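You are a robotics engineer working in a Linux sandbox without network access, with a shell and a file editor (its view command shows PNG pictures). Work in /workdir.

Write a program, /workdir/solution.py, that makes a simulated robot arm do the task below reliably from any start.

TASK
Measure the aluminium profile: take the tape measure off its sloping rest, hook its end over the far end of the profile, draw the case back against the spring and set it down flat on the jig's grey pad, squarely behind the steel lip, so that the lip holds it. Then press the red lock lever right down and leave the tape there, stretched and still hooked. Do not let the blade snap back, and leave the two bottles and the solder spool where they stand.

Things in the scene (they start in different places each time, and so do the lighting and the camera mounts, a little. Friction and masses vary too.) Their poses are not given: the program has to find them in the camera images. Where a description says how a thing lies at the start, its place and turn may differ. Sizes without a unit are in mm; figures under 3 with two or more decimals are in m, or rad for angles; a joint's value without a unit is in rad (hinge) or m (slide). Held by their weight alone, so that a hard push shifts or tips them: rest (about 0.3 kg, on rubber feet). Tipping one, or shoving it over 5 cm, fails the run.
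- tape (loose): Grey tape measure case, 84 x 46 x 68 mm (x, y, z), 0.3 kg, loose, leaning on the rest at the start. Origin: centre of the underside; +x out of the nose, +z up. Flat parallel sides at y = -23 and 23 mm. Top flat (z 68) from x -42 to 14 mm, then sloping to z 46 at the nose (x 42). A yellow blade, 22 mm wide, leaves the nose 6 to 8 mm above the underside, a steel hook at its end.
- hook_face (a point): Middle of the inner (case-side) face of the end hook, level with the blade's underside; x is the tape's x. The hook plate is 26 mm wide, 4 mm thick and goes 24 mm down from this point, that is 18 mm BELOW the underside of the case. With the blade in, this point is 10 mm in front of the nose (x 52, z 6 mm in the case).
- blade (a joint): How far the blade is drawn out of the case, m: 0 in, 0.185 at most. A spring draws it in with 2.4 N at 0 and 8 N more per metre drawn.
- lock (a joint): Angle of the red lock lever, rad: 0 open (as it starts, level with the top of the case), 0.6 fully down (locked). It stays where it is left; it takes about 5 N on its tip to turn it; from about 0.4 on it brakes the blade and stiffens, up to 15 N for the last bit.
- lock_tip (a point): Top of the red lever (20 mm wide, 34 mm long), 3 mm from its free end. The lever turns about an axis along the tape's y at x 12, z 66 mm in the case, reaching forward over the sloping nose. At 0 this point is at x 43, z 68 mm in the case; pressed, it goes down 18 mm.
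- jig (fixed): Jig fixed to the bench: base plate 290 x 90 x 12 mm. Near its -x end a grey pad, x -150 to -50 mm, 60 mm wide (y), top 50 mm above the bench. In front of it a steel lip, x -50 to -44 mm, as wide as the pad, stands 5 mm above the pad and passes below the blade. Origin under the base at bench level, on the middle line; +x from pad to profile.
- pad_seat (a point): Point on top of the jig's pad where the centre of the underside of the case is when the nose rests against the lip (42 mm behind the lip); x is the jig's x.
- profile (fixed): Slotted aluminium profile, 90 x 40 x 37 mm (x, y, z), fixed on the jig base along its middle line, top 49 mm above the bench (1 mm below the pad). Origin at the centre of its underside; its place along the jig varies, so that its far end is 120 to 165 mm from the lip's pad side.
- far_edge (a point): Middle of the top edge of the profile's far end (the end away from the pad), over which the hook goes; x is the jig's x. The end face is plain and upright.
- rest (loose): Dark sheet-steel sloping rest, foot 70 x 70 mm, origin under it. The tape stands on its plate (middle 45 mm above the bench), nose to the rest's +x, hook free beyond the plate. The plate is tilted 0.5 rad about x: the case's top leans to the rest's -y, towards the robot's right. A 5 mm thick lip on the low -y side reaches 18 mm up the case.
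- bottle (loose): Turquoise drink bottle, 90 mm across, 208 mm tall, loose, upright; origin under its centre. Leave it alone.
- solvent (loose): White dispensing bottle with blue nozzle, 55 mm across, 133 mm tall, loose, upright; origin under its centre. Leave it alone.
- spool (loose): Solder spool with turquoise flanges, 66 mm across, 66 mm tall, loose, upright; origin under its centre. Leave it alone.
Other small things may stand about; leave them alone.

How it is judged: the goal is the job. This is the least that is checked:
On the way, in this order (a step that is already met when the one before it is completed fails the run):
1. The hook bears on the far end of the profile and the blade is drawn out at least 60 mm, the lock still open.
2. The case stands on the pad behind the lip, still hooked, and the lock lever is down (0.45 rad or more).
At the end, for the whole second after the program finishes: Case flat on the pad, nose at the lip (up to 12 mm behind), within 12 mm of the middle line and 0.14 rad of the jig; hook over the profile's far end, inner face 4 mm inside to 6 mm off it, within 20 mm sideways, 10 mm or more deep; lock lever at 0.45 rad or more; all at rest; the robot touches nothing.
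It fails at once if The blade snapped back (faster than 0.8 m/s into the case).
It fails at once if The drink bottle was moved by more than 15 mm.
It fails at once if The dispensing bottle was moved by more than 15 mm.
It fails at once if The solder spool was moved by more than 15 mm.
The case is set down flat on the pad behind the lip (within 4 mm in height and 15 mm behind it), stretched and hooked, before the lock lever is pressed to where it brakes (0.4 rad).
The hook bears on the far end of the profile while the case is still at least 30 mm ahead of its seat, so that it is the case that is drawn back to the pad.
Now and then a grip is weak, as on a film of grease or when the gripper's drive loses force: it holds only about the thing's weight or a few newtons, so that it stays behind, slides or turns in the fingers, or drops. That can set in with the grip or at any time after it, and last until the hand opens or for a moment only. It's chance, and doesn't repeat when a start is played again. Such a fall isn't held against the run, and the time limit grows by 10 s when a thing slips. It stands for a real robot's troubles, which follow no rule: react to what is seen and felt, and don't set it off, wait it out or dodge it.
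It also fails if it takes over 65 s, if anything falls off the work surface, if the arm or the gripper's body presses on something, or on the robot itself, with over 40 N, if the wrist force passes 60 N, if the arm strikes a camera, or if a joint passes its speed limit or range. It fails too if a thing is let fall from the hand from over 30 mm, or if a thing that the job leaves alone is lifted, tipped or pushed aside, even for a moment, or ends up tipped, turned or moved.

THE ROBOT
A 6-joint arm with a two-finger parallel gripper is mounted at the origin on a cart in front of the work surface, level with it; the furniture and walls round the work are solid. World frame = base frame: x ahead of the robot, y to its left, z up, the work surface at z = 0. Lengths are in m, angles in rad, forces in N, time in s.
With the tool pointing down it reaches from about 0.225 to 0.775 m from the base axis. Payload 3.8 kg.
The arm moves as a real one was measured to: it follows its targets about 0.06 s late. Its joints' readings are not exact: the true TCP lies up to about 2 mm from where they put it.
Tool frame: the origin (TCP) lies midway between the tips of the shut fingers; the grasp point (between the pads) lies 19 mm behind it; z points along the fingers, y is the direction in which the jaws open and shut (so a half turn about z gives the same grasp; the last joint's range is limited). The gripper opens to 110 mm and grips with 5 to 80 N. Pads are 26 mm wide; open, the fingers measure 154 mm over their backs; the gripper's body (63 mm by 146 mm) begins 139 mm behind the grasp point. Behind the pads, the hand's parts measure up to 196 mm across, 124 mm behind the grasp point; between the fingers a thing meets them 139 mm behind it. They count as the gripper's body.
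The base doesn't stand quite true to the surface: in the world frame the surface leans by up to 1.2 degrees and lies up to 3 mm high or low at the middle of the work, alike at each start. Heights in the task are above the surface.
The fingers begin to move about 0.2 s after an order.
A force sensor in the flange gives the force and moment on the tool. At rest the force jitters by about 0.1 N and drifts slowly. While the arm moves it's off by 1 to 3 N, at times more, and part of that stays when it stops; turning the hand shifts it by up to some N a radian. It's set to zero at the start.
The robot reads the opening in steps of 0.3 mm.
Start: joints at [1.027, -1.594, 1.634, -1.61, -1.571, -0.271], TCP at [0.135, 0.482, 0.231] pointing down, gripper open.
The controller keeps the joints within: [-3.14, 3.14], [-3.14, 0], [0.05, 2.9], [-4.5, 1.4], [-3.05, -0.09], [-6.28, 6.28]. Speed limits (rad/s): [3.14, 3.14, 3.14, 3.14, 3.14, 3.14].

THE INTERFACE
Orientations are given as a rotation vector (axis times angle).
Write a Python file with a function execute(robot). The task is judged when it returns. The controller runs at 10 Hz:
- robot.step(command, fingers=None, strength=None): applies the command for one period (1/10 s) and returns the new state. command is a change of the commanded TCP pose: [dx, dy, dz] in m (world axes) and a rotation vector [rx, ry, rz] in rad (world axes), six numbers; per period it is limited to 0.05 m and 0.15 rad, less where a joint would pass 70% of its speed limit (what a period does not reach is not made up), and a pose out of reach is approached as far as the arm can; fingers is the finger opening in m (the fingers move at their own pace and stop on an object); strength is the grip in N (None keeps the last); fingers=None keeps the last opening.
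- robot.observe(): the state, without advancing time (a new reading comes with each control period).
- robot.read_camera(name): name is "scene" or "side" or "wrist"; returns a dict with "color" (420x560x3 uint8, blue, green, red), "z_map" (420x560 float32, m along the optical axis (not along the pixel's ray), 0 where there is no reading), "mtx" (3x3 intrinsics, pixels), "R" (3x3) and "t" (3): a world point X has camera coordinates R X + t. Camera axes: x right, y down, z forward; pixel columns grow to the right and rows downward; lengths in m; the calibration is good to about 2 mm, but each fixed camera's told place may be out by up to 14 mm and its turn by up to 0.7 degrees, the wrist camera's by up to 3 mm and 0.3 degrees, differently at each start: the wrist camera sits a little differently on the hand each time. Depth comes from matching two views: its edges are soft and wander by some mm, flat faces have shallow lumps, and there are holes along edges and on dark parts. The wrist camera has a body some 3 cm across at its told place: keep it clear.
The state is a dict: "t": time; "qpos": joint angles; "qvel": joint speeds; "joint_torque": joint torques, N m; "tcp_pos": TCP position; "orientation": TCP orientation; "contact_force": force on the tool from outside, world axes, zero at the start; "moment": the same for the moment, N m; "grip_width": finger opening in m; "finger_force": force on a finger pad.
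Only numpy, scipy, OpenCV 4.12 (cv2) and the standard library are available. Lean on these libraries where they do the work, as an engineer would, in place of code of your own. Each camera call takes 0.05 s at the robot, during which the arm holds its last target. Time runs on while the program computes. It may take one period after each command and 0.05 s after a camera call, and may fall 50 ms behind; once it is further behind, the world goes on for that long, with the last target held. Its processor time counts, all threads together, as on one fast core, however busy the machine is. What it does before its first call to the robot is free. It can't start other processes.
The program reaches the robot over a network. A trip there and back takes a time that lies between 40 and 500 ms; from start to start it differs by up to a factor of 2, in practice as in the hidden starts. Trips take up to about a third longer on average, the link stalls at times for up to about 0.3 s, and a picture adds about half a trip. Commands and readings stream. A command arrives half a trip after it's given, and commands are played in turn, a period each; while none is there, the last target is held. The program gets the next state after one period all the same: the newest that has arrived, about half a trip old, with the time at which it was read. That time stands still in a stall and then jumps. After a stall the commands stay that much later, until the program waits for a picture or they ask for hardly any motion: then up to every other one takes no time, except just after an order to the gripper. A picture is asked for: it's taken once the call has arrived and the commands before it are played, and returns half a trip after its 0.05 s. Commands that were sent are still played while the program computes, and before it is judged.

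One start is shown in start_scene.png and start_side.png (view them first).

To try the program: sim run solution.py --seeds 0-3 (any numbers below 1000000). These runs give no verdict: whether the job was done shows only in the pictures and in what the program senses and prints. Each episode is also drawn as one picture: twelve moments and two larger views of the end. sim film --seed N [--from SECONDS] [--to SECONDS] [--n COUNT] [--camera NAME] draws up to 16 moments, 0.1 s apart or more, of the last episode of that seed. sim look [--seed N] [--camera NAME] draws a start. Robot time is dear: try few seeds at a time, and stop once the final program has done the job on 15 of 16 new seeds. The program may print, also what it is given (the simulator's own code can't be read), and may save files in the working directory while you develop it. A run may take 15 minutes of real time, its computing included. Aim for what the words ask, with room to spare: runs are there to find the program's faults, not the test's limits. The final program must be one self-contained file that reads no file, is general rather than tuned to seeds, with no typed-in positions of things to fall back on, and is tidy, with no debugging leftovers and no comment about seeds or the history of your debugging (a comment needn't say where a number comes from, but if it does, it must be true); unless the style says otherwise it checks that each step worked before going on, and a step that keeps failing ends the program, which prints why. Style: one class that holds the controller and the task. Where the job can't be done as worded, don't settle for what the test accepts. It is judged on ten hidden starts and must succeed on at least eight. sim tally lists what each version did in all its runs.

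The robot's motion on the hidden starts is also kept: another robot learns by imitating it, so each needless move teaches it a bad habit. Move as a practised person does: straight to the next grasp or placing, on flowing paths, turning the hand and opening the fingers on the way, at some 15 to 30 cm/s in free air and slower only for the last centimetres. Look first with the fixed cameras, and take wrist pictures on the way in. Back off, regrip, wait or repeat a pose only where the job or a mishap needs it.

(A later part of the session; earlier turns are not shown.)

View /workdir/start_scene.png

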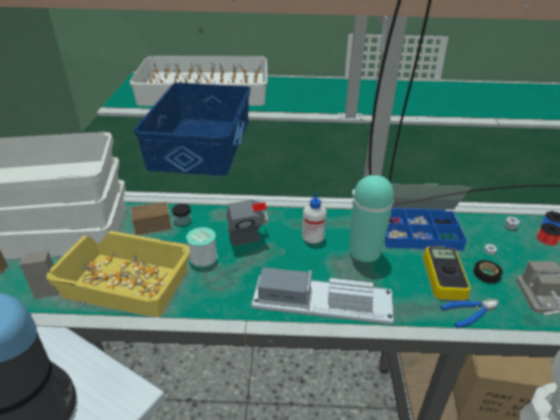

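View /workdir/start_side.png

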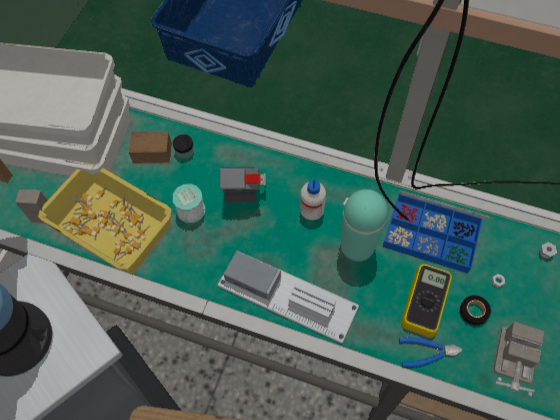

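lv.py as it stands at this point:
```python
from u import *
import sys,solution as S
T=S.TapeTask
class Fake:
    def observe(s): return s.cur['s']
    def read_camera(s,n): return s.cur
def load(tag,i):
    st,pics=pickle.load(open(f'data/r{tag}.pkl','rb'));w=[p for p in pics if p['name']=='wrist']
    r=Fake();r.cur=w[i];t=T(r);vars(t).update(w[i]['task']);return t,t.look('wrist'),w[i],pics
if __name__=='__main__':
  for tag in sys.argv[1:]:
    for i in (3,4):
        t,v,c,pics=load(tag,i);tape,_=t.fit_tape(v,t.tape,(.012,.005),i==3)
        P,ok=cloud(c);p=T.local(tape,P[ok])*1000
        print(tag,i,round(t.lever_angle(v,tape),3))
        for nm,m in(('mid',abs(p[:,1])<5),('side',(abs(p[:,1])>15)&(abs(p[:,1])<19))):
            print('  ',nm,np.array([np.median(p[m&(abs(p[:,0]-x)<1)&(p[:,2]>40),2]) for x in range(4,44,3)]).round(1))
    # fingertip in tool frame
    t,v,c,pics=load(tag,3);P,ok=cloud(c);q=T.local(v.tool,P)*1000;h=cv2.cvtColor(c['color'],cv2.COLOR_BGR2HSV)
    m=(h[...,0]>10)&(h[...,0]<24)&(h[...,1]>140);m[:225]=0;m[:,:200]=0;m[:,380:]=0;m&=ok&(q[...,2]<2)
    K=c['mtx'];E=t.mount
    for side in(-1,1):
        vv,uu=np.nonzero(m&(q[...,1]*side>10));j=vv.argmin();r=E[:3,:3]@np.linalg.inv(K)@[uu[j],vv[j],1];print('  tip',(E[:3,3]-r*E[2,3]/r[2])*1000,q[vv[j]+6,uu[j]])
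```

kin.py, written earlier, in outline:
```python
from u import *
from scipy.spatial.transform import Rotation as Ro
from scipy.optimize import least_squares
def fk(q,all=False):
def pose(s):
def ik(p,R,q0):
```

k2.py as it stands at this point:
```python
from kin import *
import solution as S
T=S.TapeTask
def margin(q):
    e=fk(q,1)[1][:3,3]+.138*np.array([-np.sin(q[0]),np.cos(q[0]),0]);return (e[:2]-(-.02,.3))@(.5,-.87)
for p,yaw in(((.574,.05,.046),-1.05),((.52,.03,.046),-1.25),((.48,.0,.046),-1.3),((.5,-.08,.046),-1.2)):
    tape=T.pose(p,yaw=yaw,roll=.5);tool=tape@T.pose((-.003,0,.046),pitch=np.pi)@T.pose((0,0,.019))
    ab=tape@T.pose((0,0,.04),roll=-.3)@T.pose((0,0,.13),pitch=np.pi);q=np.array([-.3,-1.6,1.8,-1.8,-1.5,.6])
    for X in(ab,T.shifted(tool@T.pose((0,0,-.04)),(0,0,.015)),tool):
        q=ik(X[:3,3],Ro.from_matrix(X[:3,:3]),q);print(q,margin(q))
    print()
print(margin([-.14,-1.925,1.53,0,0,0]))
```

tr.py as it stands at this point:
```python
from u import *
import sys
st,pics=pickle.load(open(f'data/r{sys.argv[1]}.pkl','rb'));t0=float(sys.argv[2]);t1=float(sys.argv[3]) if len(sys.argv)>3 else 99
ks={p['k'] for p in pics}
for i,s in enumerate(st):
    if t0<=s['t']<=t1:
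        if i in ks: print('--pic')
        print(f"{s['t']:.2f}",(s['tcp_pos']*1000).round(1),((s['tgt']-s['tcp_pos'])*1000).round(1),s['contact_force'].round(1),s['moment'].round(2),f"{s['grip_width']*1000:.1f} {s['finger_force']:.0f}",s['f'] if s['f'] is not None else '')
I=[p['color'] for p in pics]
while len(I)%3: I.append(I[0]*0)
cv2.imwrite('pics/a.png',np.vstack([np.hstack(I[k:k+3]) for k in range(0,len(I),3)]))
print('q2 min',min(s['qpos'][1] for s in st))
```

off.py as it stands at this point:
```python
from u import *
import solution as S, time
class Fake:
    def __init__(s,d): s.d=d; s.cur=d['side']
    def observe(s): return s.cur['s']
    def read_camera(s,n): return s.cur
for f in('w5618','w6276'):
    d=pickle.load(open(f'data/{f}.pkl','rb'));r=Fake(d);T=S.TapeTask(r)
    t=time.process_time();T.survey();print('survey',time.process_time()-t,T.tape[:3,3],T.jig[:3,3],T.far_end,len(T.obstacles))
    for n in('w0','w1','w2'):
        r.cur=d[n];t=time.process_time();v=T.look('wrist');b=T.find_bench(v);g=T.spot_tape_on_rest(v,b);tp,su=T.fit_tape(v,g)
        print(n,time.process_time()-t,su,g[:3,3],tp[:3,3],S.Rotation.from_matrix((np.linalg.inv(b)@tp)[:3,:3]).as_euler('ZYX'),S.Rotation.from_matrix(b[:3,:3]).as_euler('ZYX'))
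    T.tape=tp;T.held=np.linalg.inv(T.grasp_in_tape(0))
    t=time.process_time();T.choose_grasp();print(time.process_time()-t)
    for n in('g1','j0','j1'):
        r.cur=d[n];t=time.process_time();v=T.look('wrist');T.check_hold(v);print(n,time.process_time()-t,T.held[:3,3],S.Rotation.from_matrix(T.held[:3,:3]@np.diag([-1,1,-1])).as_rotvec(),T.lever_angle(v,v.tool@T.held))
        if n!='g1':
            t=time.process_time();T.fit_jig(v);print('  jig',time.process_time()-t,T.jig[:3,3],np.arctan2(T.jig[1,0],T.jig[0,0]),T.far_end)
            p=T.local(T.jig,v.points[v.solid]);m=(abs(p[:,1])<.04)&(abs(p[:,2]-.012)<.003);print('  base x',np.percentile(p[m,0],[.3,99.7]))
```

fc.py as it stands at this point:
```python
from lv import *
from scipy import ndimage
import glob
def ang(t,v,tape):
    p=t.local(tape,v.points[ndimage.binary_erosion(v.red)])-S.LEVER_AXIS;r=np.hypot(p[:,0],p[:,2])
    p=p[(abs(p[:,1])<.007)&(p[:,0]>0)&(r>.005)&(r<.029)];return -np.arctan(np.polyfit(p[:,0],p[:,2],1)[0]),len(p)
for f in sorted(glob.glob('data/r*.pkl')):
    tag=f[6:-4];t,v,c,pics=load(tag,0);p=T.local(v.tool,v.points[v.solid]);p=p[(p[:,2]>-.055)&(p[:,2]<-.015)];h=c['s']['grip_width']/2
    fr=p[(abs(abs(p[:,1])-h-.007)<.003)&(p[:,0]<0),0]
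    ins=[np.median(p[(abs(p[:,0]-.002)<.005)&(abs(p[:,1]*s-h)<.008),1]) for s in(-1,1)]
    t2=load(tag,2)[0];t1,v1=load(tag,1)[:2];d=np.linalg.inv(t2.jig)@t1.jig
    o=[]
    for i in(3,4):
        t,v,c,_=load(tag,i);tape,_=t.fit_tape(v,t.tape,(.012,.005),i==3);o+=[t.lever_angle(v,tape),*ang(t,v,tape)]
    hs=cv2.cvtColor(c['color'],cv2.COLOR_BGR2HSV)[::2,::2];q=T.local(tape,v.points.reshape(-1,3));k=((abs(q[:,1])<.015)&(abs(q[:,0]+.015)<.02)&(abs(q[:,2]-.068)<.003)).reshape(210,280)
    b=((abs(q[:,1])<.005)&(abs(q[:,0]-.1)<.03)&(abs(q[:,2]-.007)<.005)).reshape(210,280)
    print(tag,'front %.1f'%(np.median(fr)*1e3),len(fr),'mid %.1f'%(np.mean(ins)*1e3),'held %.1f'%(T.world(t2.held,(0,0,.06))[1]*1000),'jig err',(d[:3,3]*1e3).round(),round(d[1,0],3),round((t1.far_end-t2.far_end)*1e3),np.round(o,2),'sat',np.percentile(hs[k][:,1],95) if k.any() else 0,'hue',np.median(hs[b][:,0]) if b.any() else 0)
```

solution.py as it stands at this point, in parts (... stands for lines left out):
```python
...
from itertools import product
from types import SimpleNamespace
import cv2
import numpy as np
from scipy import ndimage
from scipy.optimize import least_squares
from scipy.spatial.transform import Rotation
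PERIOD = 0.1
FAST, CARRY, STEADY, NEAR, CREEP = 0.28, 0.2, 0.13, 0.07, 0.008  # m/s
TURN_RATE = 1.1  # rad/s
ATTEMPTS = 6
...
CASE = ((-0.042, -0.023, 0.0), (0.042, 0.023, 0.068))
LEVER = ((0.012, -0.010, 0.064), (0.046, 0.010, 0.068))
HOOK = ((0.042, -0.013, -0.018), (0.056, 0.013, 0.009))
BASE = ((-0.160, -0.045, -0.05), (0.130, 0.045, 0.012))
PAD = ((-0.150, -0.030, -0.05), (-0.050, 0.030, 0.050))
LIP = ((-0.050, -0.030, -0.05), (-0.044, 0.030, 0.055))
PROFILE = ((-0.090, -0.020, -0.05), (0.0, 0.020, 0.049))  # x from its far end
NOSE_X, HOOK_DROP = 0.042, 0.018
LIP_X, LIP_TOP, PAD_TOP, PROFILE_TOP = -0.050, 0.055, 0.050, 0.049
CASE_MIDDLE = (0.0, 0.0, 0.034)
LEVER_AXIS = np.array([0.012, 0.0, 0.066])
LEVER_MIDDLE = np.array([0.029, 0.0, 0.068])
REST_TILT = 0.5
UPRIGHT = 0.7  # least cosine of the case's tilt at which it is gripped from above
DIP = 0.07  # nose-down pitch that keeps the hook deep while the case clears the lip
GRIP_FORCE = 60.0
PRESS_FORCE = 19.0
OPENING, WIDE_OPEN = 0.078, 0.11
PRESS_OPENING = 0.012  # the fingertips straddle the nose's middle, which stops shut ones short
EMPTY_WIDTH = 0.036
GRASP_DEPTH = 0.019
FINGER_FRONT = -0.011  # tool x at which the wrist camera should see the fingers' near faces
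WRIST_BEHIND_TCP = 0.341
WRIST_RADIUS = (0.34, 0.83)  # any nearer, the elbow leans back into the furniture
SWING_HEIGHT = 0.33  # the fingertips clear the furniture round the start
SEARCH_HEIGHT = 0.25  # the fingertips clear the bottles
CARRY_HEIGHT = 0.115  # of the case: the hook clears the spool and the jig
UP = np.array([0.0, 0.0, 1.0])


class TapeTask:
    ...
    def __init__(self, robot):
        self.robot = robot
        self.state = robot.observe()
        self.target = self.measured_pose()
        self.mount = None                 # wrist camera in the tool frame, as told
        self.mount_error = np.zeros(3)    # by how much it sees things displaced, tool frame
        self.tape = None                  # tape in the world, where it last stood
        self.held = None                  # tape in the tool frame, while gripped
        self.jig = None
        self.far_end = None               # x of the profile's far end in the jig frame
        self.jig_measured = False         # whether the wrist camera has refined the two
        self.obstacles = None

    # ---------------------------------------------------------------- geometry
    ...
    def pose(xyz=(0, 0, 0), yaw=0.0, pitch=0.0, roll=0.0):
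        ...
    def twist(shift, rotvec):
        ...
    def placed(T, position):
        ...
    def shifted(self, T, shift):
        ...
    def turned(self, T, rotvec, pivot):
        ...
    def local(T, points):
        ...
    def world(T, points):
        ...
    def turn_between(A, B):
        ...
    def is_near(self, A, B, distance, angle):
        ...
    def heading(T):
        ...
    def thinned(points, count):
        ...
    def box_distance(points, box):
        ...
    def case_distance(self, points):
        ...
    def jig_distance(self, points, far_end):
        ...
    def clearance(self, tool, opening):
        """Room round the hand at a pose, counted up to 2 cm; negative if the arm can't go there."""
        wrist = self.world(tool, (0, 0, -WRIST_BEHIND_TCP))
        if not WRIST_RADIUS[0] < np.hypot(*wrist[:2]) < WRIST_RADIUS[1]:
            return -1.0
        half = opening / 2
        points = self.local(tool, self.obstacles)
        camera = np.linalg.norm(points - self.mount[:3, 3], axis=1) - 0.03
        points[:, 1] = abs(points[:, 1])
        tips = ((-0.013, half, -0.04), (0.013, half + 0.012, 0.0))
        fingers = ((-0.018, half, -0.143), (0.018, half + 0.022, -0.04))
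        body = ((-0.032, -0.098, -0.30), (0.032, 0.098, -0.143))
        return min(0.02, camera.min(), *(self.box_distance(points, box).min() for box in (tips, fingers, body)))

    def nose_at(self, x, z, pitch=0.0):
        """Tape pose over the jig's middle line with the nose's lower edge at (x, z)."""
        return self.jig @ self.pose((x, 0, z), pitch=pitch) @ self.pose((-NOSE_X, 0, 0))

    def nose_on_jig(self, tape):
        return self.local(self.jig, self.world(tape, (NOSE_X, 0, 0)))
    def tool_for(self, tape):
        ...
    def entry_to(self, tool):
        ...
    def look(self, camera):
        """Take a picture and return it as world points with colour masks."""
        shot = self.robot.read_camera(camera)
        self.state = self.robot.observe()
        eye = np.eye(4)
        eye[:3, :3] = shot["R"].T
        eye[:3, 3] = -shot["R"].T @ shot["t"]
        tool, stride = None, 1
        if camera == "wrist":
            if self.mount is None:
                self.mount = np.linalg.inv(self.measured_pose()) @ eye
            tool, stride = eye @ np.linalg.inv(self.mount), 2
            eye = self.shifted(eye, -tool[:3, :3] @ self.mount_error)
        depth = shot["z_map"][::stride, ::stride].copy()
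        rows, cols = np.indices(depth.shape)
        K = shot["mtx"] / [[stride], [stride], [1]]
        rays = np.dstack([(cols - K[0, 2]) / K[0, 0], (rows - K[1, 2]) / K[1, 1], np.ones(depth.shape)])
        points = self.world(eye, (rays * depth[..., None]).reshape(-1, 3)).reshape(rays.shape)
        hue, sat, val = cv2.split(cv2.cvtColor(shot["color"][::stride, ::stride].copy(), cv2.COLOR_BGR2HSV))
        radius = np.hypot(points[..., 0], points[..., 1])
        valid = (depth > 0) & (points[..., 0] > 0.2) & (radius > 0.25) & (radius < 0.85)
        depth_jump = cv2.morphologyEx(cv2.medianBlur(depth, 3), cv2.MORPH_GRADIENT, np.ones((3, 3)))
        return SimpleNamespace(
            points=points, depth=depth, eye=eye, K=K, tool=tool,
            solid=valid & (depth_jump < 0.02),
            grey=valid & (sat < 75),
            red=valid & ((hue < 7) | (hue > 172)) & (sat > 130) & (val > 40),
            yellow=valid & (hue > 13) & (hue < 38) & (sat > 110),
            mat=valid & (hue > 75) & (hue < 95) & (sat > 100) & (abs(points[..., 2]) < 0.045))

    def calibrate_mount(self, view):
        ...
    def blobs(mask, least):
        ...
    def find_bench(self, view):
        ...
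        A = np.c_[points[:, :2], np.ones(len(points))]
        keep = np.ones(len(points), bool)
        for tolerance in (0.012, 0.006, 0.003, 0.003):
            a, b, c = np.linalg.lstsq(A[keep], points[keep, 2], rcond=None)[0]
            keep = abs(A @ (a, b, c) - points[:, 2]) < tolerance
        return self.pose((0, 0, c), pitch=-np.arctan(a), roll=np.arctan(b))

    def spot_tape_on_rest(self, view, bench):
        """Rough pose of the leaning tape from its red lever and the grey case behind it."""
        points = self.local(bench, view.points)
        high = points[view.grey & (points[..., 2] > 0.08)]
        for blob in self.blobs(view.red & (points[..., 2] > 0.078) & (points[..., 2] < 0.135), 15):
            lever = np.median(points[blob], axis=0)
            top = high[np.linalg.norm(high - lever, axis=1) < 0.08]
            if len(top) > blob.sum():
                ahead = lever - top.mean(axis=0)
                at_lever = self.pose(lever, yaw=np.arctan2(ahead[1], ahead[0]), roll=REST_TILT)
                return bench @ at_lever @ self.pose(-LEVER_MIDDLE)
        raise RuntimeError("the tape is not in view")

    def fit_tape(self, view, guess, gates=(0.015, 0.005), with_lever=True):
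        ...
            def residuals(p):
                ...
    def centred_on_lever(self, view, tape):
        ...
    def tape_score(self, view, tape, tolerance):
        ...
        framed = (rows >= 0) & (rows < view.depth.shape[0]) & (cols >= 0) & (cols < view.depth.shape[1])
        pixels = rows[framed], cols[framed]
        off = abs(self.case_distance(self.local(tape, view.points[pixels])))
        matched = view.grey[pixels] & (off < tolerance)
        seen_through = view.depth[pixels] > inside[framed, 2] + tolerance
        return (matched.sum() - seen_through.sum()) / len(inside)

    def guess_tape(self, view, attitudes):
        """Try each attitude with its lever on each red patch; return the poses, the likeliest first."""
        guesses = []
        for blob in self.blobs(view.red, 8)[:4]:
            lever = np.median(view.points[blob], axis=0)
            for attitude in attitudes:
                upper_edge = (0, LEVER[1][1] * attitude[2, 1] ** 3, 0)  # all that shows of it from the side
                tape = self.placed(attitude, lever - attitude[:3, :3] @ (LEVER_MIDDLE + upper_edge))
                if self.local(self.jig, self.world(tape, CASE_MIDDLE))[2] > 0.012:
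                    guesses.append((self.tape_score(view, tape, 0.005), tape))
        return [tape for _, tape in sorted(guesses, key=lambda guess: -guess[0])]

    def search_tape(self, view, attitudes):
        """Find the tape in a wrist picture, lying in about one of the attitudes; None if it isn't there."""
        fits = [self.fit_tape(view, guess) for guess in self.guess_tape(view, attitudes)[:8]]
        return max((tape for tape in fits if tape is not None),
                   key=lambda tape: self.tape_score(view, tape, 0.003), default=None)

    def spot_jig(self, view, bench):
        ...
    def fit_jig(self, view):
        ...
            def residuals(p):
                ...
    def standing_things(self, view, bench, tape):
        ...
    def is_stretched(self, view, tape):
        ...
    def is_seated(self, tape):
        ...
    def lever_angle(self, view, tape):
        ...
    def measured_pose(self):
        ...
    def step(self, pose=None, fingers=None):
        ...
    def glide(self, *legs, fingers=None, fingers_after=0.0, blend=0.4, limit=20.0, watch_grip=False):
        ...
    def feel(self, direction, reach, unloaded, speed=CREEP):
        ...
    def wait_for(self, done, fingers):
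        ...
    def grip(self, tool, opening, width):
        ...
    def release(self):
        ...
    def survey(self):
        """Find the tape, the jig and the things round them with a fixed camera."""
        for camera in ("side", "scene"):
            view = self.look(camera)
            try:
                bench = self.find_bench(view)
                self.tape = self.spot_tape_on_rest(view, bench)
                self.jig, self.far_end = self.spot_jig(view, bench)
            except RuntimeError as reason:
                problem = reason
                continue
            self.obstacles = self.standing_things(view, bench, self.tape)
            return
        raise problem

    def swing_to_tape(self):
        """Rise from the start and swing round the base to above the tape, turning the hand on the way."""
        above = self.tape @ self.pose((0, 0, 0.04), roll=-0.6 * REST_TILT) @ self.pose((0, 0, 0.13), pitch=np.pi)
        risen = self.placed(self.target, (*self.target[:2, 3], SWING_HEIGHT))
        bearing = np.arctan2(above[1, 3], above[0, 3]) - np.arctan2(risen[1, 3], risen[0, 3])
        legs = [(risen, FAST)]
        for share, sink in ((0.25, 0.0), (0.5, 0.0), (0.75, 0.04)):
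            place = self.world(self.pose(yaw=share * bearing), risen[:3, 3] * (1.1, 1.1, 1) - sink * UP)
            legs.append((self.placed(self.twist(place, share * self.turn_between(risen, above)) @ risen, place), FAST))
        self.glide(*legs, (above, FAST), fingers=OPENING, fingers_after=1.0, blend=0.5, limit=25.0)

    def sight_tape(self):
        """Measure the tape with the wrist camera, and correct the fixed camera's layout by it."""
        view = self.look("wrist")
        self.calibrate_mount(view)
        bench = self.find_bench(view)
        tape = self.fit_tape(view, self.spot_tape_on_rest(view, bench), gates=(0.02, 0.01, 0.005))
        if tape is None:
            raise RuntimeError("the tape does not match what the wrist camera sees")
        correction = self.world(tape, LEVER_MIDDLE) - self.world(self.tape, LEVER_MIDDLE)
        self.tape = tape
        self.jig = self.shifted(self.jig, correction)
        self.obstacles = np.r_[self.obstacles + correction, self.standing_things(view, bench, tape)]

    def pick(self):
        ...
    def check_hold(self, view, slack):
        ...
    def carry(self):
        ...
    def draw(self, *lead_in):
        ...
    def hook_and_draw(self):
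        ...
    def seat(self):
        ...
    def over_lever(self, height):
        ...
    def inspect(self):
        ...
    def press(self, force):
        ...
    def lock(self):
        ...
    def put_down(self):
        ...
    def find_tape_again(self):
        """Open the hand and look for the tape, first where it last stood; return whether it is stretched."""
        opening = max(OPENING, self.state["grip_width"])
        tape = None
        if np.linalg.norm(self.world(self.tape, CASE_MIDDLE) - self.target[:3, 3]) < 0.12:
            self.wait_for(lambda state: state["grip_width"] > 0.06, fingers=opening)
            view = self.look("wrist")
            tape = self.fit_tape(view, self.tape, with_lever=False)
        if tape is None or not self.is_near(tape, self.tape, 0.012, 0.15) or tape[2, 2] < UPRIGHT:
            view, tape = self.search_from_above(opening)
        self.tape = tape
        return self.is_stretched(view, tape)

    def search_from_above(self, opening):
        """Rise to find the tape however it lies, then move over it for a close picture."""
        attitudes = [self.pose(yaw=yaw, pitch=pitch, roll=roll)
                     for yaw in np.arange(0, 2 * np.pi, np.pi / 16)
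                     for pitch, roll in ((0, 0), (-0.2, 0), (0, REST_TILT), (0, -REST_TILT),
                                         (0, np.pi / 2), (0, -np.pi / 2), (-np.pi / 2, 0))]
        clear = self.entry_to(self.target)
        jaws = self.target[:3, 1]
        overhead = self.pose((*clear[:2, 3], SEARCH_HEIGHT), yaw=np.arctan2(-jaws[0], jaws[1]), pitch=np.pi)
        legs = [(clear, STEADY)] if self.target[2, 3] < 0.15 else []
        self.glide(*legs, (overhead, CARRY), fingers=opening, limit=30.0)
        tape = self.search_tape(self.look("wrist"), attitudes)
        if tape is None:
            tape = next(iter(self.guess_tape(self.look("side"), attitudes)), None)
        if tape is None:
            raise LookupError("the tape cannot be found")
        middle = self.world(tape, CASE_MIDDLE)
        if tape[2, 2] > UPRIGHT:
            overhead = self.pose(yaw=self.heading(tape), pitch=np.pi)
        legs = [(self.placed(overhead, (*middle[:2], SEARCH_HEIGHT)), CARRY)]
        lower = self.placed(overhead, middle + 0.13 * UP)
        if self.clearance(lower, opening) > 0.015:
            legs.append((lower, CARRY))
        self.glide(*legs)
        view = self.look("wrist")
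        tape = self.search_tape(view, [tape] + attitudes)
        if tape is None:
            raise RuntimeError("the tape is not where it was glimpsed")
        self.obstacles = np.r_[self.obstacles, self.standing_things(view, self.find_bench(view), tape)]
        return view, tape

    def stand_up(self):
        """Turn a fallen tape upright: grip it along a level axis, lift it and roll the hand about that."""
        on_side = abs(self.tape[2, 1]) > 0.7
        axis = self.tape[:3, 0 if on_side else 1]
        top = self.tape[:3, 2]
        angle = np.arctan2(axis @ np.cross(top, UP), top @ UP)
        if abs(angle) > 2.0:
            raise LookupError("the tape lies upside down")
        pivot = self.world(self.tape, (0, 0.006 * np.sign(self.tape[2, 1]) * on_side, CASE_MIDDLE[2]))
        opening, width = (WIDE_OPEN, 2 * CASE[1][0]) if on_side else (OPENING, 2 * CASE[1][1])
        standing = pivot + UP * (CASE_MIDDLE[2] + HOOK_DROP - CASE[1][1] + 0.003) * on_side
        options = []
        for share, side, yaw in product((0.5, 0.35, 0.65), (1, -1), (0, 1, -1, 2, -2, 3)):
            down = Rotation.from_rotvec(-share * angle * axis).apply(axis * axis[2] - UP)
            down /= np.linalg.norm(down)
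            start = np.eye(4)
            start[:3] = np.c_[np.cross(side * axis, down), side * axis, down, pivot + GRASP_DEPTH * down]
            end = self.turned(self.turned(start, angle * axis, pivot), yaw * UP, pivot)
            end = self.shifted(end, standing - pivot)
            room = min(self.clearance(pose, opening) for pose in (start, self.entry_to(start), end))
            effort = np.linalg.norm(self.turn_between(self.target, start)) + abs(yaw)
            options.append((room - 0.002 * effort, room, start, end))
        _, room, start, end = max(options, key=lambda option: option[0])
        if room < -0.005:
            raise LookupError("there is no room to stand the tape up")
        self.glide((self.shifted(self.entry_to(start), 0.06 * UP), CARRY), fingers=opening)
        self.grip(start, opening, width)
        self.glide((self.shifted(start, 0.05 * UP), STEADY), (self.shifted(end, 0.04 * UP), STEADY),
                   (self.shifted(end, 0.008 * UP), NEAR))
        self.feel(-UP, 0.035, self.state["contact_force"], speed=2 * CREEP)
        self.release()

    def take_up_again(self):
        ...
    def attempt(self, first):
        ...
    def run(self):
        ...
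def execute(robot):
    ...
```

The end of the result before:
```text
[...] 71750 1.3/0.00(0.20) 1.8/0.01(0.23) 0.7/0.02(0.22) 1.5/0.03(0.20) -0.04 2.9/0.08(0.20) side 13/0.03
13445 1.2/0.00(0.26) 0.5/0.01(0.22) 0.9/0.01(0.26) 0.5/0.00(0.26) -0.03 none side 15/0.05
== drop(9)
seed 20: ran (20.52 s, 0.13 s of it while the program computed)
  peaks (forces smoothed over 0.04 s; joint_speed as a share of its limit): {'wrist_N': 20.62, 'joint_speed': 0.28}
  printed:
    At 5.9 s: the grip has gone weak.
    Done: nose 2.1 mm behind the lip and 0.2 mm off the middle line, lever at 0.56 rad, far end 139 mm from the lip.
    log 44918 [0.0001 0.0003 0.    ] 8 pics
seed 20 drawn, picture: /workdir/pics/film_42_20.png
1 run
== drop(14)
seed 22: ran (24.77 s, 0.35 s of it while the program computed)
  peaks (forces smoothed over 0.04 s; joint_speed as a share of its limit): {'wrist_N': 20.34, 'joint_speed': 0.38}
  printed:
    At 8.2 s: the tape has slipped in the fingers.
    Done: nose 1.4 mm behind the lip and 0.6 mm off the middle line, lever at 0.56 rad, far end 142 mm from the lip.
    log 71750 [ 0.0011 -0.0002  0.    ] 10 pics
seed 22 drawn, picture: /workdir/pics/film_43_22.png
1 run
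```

```bash
cd /workdir; python3 - <<'E'
s=open('solution.py').read()
def rep(a,b):
    global s
    assert s.count(a)==1,(s.count(a),a)
    s=s.replace(a,b)
rep('''        fits = [self.fit_tape(view, guess) for guess in self.guess_tape(view, attitudes)[:8]]
''','''        fits = [self.fit_tape(view, guess, gates) for guess in self.guess_tape(view, attitudes)[:5]
                for gates in ((0.005, 0.003), (0.015, 0.005))]
''')
rep("self.is_near(tape, self.tape, 0.012, 0.15)","self.is_near(tape, self.tape, 0.018, 0.2)")
open('solution.py','w').write(s)
E
r(){ (cat solution.py tail.py flt.py; echo "FAULT=$2") > dev.py; echo "== $2"; sim run dev.py --seeds $1; }
r 20 "drop(9)"; r 23 "drop(11,4,.07)"
cat > sd2.py <<'E'
from lv import *
import sys
st,pics=pickle.load(open(f'data/r{sys.argv[1]}.pkl','rb'));I=[]
W=[p for p in pics if p['name']=='wrist']
for i in range(len(W)):
    t,v,c,_=load(sys.argv[1],i)
    att=[t.pose(yaw=yaw,pitch=p,roll=r) for yaw in np.arange(0,2*np.pi,np.pi/16) for p,r in ((0,0),(-.2,0),(0,.5),(0,-.5),(0,np.pi/2),(0,-np.pi/2),(-np.pi/2,0))]
    f=t.search_tape(v,att);im=c['color'].copy();C=np.array([(-42,0),(42,0),(42,46),(14,68),(-42,68)])/1e3
    if f is not None:
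      for y in(-.023,.023):
        p=t.local(v.eye,t.world(f,np.c_[C[:,0],[y]*5,C[:,1]]));uv=(v.K@(p/p[:,2:]).T)[:2].T*2;cv2.polylines(im,[uv.astype('i4')],True,(0,255,255),1)
    cv2.putText(im,'%.1fs %.2f'%(c['s']['t'],0 if f is None else t.tape_score(v,f,.003)),(5,25),0,.8,(0,0,255),2);I.append(cv2.resize(im,(420,315)))
while len(I)%4:I.append(I[0]*0)
cv2.imwrite(sys.argv[2],np.vstack([np.hstack(I[k:k+4]) for k in range(0,len(I),4)]))
E
python3 sd2.py 44918 pics/a.png; python3 sd2.py 13445 pics/b.png
```

View /workdir/pics/a.png

View /workdir/pics/b.png

```text
== drop(9)
seed 20: stopped at 11.17 s: the arm or the gripper's body pressed on something with over 40 N (arm wrist2 on shelf_gantry_c1) (11.17 s, 0.64 s of it while the program computed)
  peaks (forces smoothed over 0.04 s; joint_speed as a share of its limit): {'wrist_N': 8.4, 'joint_speed': 0.4}
  printed:
    At 6.8 s: the grip has gone weak.
    At 7.2 s: the tape slipped out of the fingers.
    log 44918 [0.0001 0.0003 0.    ] 5 pics
seed 20 drawn, picture: /workdir/pics/film_44_20.png
1 run
== drop(11,4,.07)
seed 23: stopped at 10.51 s: the arm or the gripper's body pressed on something with over 40 N (gripper body/arm wrist3 on shelf_gantry_c1) (10.51 s, 0.3 s of it while the program computed)
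  peaks (forces smoothed over 0.04 s; joint_speed as a share of its limit): {'wrist_N': 41.98, 'joint_speed': 0.29}
  printed:
    At 7.0 s: the grip has gone weak.
    At 7.9 s: the tape slipped out of the fingers.
    log 13445 [ 0.0012 -0.0002  0.    ] 4 pics
seed 23 drawn, picture: /workdir/pics/film_45_23.png
1 run
```

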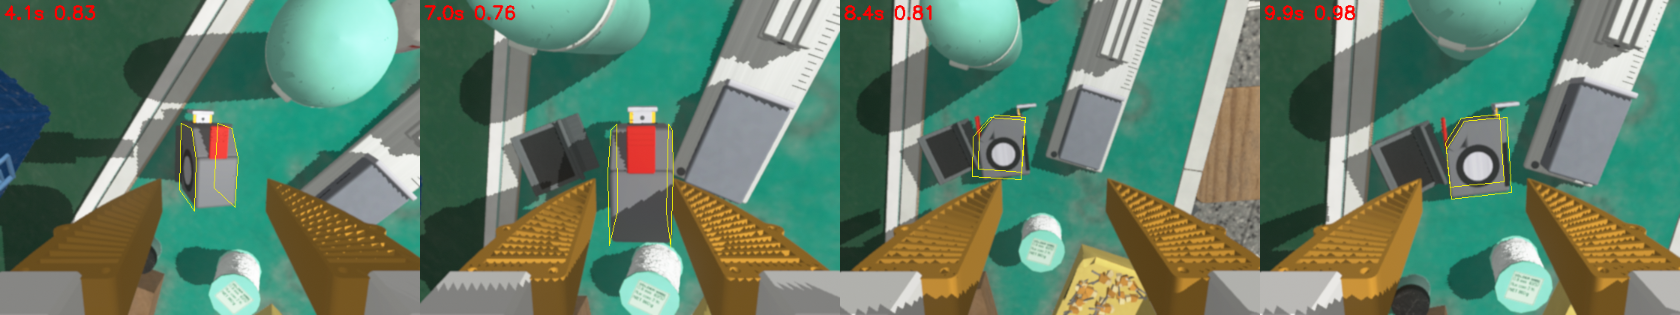

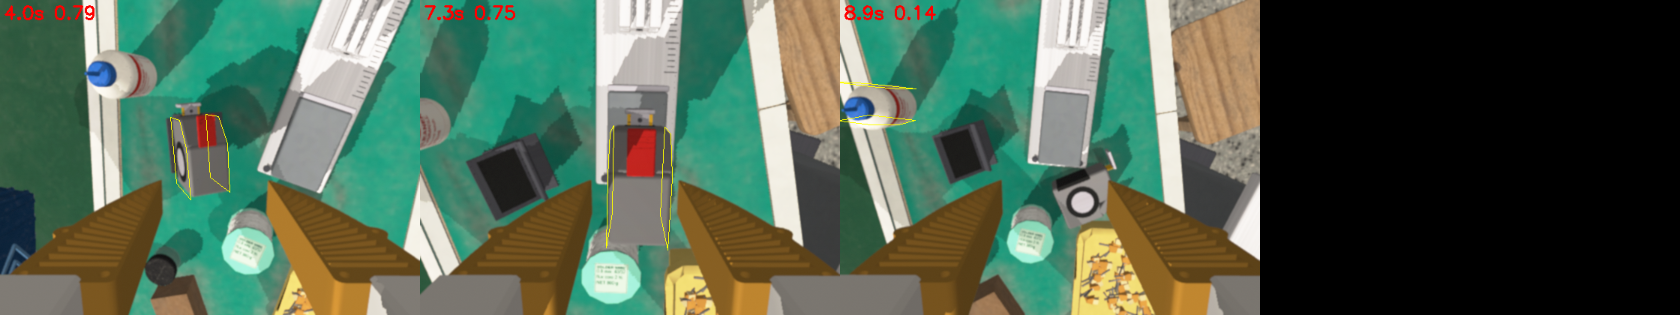

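```bash
cd /workdir; cat > sh.py <<'E'
from kin import *
import glob
n=np.array([.87,.5]);n/=np.linalg.norm(n)
for f in('c0','c1','c2'):
  d=pickle.load(open(f'data/{f}.pkl','rb'))
  for cam in('side','scene'):
    c=d[cam];P,ok=cloud(c);h=cv2.cvtColor(c['color'],cv2.COLOR_BGR2HSV);g=cv2.morphologyEx(c['z_map'],cv2.MORPH_GRADIENT,np.ones((3,3)))
    m=ok&(g<.02)&(P[...,2]>.3)&(P[...,2]<.9)&(P[...,0]>.4)&(P[...,0]<1.1)&(h[...,0]<20)&(h[...,1]>40)&(h[...,2]>60);p=P[m]
    if len(p)>50:
        w,V=np.linalg.eigh(np.cov(p[:,:2].T));print(f,cam,len(p),V[:,0],'dist',np.percentile(p[:,:2]@n,[1,50,99]),'z',np.percentile(p[:,2],[1,50,99]),p.min(0),p.max(0))
def pts(q):
    o=fk(q,1);return o[2][:3,3],o[3][:3,3],o[4][:3,3],o[5][:3,3]
for f in sorted(glob.glob('data/r*.pkl')):
    st,_=pickle.load(open(f,'rb'));best=None
    for s in st:
        for k,p in enumerate(pts(s['qpos'])):
            dd=np.hypot(max(0,.80-p[:2]@n),max(0,.55-p[2]))
            if best is None or dd<best[0]:best=(round(dd,3),k,s['t'],round(p[:2]@n,3),round(p[2],3))
    print(f,*best, 'last',[(round(p[:2]@n,3),round(p[2],3)) for p in pts(st[-1]['qpos'])] if f[6:-4] in('44918','13445') else '')
E
python3 sh.py | sed 's/np.float64//g'
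```

```text
c0 side 4852 [-0.8633 -0.5047] dist [0.6249 0.6318 0.6492] z [0.5005 0.5277 0.5414] [ 0.7275 -0.4029  0.4913] [0.9717 0.004  0.6326]
c0 scene 614 [-0.8683 -0.4961] dist [0.6077 0.6142 0.6311] z [0.4865 0.4941 0.5021] [ 0.6124 -0.5578  0.4855] [1.0329 0.206  0.5073]
c1 side 3368 [-0.8573 -0.5148] dist [0.6097 0.6154 0.6308] z [0.4801 0.5061 0.5239] [ 0.7784 -0.4116  0.4696] [ 0.9548 -0.1164  0.5309]
c1 scene 216 [-0.8615 -0.5078] dist [0.6042 0.6098 0.6161] z [0.5135 0.5207 0.526 ] [0.4625 0.1515 0.5084] [0.6363 0.426  0.5261]
c2 side 3467 [-0.8591 -0.5118] dist [0.6068 0.6133 0.6318] z [0.4801 0.5132 0.5282] [ 0.7842 -0.4257  0.3047] [ 0.9602 -0.1196  0.5389]
c2 scene 3236 [-0.8647 -0.5024] dist [0.6114 0.6181 0.625 ] z [0.4903 0.5047 0.5182] [ 0.4577 -0.5462  0.4864] [1.0323 0.4508 0.5195]
data/r13445.pkl 0.244 2 10.3833 0.556 0.591 last [((0.39), (0.591)), ((0.489), (0.591)), ((0.556), (0.591)), ((0.556), (0.491))]
data/r24016.pkl 0.27 3 2.35 0.53 0.563 last 
data/r24319.pkl 0.263 3 2.3 0.537 0.568 last 
data/r25645.pkl 0.268 3 2.2417 0.532 0.569 last 
data/r26331.pkl 0.275 3 2.1833 0.525 0.568 last 
data/r3417.pkl 0.286 3 2.3667 0.514 0.567 last 
data/r39103.pkl 0.274 3 2.2667 0.526 0.569 last 
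data/r44918.pkl 0.249 2 11.1083 0.562 0.475 last [((0.401), (0.481)), ((0.486), (0.481)), ((0.562), (0.475)), ((0.544), (0.379))]
data/r5101.pkl 0.267 3 2.3583 0.533 0.565 last 
data/r672.pkl 0.269 3 2.3083 0.531 0.566 last 
data/r68651.pkl 0.267 3 2.1583 0.533 0.566 last 
data/r71750.pkl 0.277 3 2.2167 0.523 0.568 last 
data/r75676.pkl 0.274 3 2.1417 0.526 0.566 last 
data/r81508.pkl 0.268 3 2.4417 0.532 0.568 last 
data/r83016.pkl 0.272 3 2.2583 0.528 0.563 last 
data/r92862.pkl 0.273 3 2.25 0.527 0.566 last 
data/r94907.pkl 0.277 3 2.2 0.523 0.569 last 
data/r95466.pkl 0.273 3 2.1917 0.527 0.565 last 
data/r98626.pkl 0.265 3 2.3 0.535 0.568 last 
data/r98654.pkl 0.276 3 2.3583 0.524 0.567 last
```

```bash
cd /workdir; python3 - <<'E'
s=open('solution.py').read()
def rep(a,b):
    global s
    assert s.count(a)==1,(s.count(a),a)
    s=s.replace(a,b)
rep('''        self.obstacles = None

''','''        self.obstacles = None             # points on the things standing about
        self.shelf = None                 # frame on the shelf's lower front edge, x into the shelf

''')
rep('''        if not WRIST_RADIUS[0] < np.hypot(*wrist[:2]) < WRIST_RADIUS[1]:
            return -1.0
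''','''        if not WRIST_REACH[0] < np.hypot(*wrist[:2]) < WRIST_REACH[1] or self.headroom(tool) < 0:
            return -1.0
''')
rep("WRIST_RADIUS = (0.34, 0.83)  # any nearer, the elbow leans back into the furniture",
    "WRIST_LINK, WRIST_HOUSING = 0.1, 0.06\nWRIST_REACH = (0.34, 0.83)  # any nearer, the elbow leans back into the furniture")
rep('''    def nose_at(self''','''    def headroom(self, tool):
        """Room between the arm's wrist and the shelf over the back of the bench."""
        if self.shelf is None:
            return np.inf
        wrist, along = self.world(tool, (0, 0, -WRIST_BEHIND_TCP)), tool[:3, 2]
        inward = np.cross(along, np.cross(along, wrist * (1, 1, 0)))
        joints = np.array([wrist, wrist + WRIST_LINK * along, wrist + WRIST_LINK * inward / np.linalg.norm(inward)])
        return self.box_distance(self.local(self.shelf, joints), ((0, -9, 0), (9, 9, 9))).min() - WRIST_HOUSING

    def before_shelf(self, tool):
        """The pose, drawn in if need be until the wrist is well in front of the shelf at any height."""
        if self.shelf is None:
            return tool
        depth = self.local(self.shelf, self.world(tool, (0, 0, -WRIST_BEHIND_TCP)))[0]
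        return self.shifted(tool, -self.shelf[:3, 0] * max(0.0, depth + 0.1))

    def nose_at(self''')
rep('''            grey=valid & (sat < 75),
''','''            overhead=(depth_jump < 0.02) & (points[..., 0] > 0.4) & (abs(points[..., 2] - 0.52) < 0.07)
            & (depth > 0) & (radius < 1.1) & (val > 60),
            grey=valid & (sat < 75),
''')
rep('''    def spot_tape_on_rest''','''    def find_shelf(self, view):
        """Fit a line to the shelf's edge; return a frame on it, or None if there is no shelf in view."""
        points = self.thinned(view.points[view.overhead], 1500)
        if len(points) < 150:
            return None
        dx, dy, x, y = cv2.fitLine(points[:, :2].astype(np.float32), cv2.DIST_L1, 0, 0.001, 0.001).ravel()
        away = np.sign(dy * x - dx * y)
        shelf = self.pose((x, y, 0), yaw=np.arctan2(-away * dx, away * dy))
        edge = self.local(shelf, points)
        front, _, underside = np.percentile(edge[abs(edge[:, 0]) < 0.03], 2, axis=0)
        return shelf @ self.pose((front, 0, underside))

    def spot_tape_on_rest''')
rep('''            self.obstacles = self.standing_things(view, bench, self.tape)
''','''            self.obstacles = self.standing_things(view, bench, self.tape)
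            self.shelf = self.find_shelf(view)
''')
i=s.index("    def swing_to_tape");j=s.index("    def sight_tape")
s=s[:i]+'''    def swing_to_tape(self):
        """Rise, swing out of the corner the arm starts in and cross to above the tape, turning on the way."""
        above = self.tape @ self.pose((0, 0, 0.04), roll=-0.6 * REST_TILT) @ self.pose((0, 0, 0.13), pitch=np.pi)
        above = self.before_shelf(above)
        risen = self.placed(self.target, (*self.target[:2, 3], SWING_HEIGHT))
        out = self.world(self.pose(yaw=-0.33), risen[:3, 3] * (1.06, 1.06, 1))
        across = np.r_[0.45 * out[:2] + 0.55 * above[:2, 3], SWING_HEIGHT - 0.02]
        turn = self.turn_between(risen, above)
        legs = [self.placed(self.twist(place, share * turn) @ risen, place)
                for place, share in ((out, 0.2), (across, 0.62))]
        self.glide(*((pose, FAST) for pose in (risen, *legs, above)),
                   fingers=OPENING, fingers_after=1.0, blend=0.5, limit=25.0)

'''+s[j:]
rep('''                    guesses.append((self.tape_score(view, tape, 0.005), tape))
        return [tape for _, tape in sorted(guesses, key=lambda guess: -guess[0])]
''','''                    guesses.append((self.tape_score(view, tape, tolerance), tape))
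        return [tape for score, tape in sorted(guesses, key=lambda guess: -guess[0]) if score > 0.2]
''')
rep("def guess_tape(self, view, attitudes):","def guess_tape(self, view, attitudes, tolerance):")
rep("self.guess_tape(view, attitudes)[:5]","self.guess_tape(view, attitudes, 0.005)[:5]")
rep('''        return max((tape for tape in fits if tape is not None),
                   key=lambda tape: self.tape_score(view, tape, 0.003), default=None)
''','''        scored = [(self.tape_score(view, tape, 0.003), tape) for tape in fits if tape is not None]
        score, tape = max(scored, key=lambda fit: fit[0], default=(0, None))
        return tape if score > 0.5 else None
''')
rep('self.guess_tape(self.look("side"), attitudes)','self.guess_tape(self.look("side"), attitudes, 0.01)')
rep('''        legs = [(clear, STEADY)] if self.target[2, 3] < 0.15 else []
        self.glide(*legs, (overhead, CARRY), fingers=opening, limit=30.0)
''','''        overhead = self.before_shelf(overhead @ self.pose((0.06, 0, 0)))  # back, so the fingers hide less
        legs = [(clear, STEADY)] if self.target[2, 3] < 0.12 else []
        self.glide(*legs, (overhead, CARRY), fingers=opening, limit=30.0)
''')
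rep('''        legs = [(self.placed(overhead, (*middle[:2], SEARCH_HEIGHT)), CARRY)]
        lower = self.placed(overhead, middle + 0.13 * UP)
''','''        legs = [(self.before_shelf(self.placed(overhead, (*middle[:2], SEARCH_HEIGHT))), CARRY)]
        lower = self.before_shelf(self.placed(overhead, middle + 0.13 * UP))
''')
i=s.index("            room = min(self.clearance(pose, opening) for pose in (start");j=s.index('        self.feel(-UP, 0.035')
s=s[:i]+'''            ready = self.shifted(self.entry_to(start), 0.035 * UP)
            room = min(self.clearance(pose, opening) for pose in (ready, start, end))
            effort = np.linalg.norm(self.turn_between(self.target, start)) + abs(yaw)
            options.append((room - 0.002 * effort, room, ready, start, end))
        _, room, ready, start, end = max(options, key=lambda option: option[0])
        if room < -0.005:
            raise LookupError("there is no room to stand the tape up")
        self.glide((self.before_shelf(self.shifted(ready, 0.02 * UP)), CARRY), (ready, CARRY), fingers=opening)
        self.grip(start, opening, width)
        self.glide((self.shifted(start, 0.04 * UP), STEADY), (self.shifted(end, 0.025 * UP), STEADY),
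                   (self.shifted(end, 0.008 * UP), NEAR))
'''+s[j:]
open('solution.py','w').write(s)
E
cat > sh2.py <<'E'
from lv import *
import glob
from kin import ik,fk,Ro
from k2 import margin
print('----')
for f in sorted(glob.glob('data/r*.pkl')):
    st,pics=pickle.load(open(f,'rb'));r=Fake();r.cur=pics[0]
    class R:
        def observe(s): return pics[0]['s']
        def read_camera(s,n): return pics[0]
        def step(s,*a): P.append(t.target);return pics[0]['s']
    P=[];t=T(R());t.survey();t.swing_to_tape();P.append(t.target)
    cam=min(T.box_distance(T.local(t.shelf,T.world(p,[(-.079,.007,-.221),(.03,.098,-.16),(-.03,.098,-.16),(.03,-.098,-.16),(-.03,-.098,-.16)])),((0,-9,0),(9,9,9))).min() for p in P)
    fr=np.array([(.08+.113*k,.312+.055*k,.365) for k in np.linspace(0,1,8)]);tips=np.vstack([T.world(p,[(0,.067,0),(0,-.067,0)]) for p in P])
    q=pics[0]['s']['qpos'];m=[]
    for p in P[::2]: q=ik(p[:3,3],Ro.from_matrix(p[:3,:3]),q);m.append(margin(q))
    print(f[5:-4],'shelf %.3f yaw %.2f z %.3f'%(t.shelf[:3,3]@t.shelf[:3,0],t.heading(t.shelf),t.shelf[2,3]),'head %.3f hand %.3f frame %.3f elbow %.3f'%(min(map(t.headroom,P)),cam,np.linalg.norm(tips[:,None,:2]-fr[:,:2],axis=2).min()-.018,min(m)),len(P))
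E
python3 sh2.py | sed -n '/----/,$p'
```

```text
Traceback (most recent call last):
  File "/workdir/sh2.py", line 4, in <module>
    from k2 import margin
  File "/workdir/k2.py", line 9, in <module>
    for X in(ab,T.shifted(tool@T.pose((0,0,-.04)),(0,0,.015)),tool):
                ~~~~~~~~~^^^^^^^^^^^^^^^^^^^^^^^^^^^^^^^^^^^^
TypeError: TapeTask.shifted() missing 1 required positional argument: 'shift'
```

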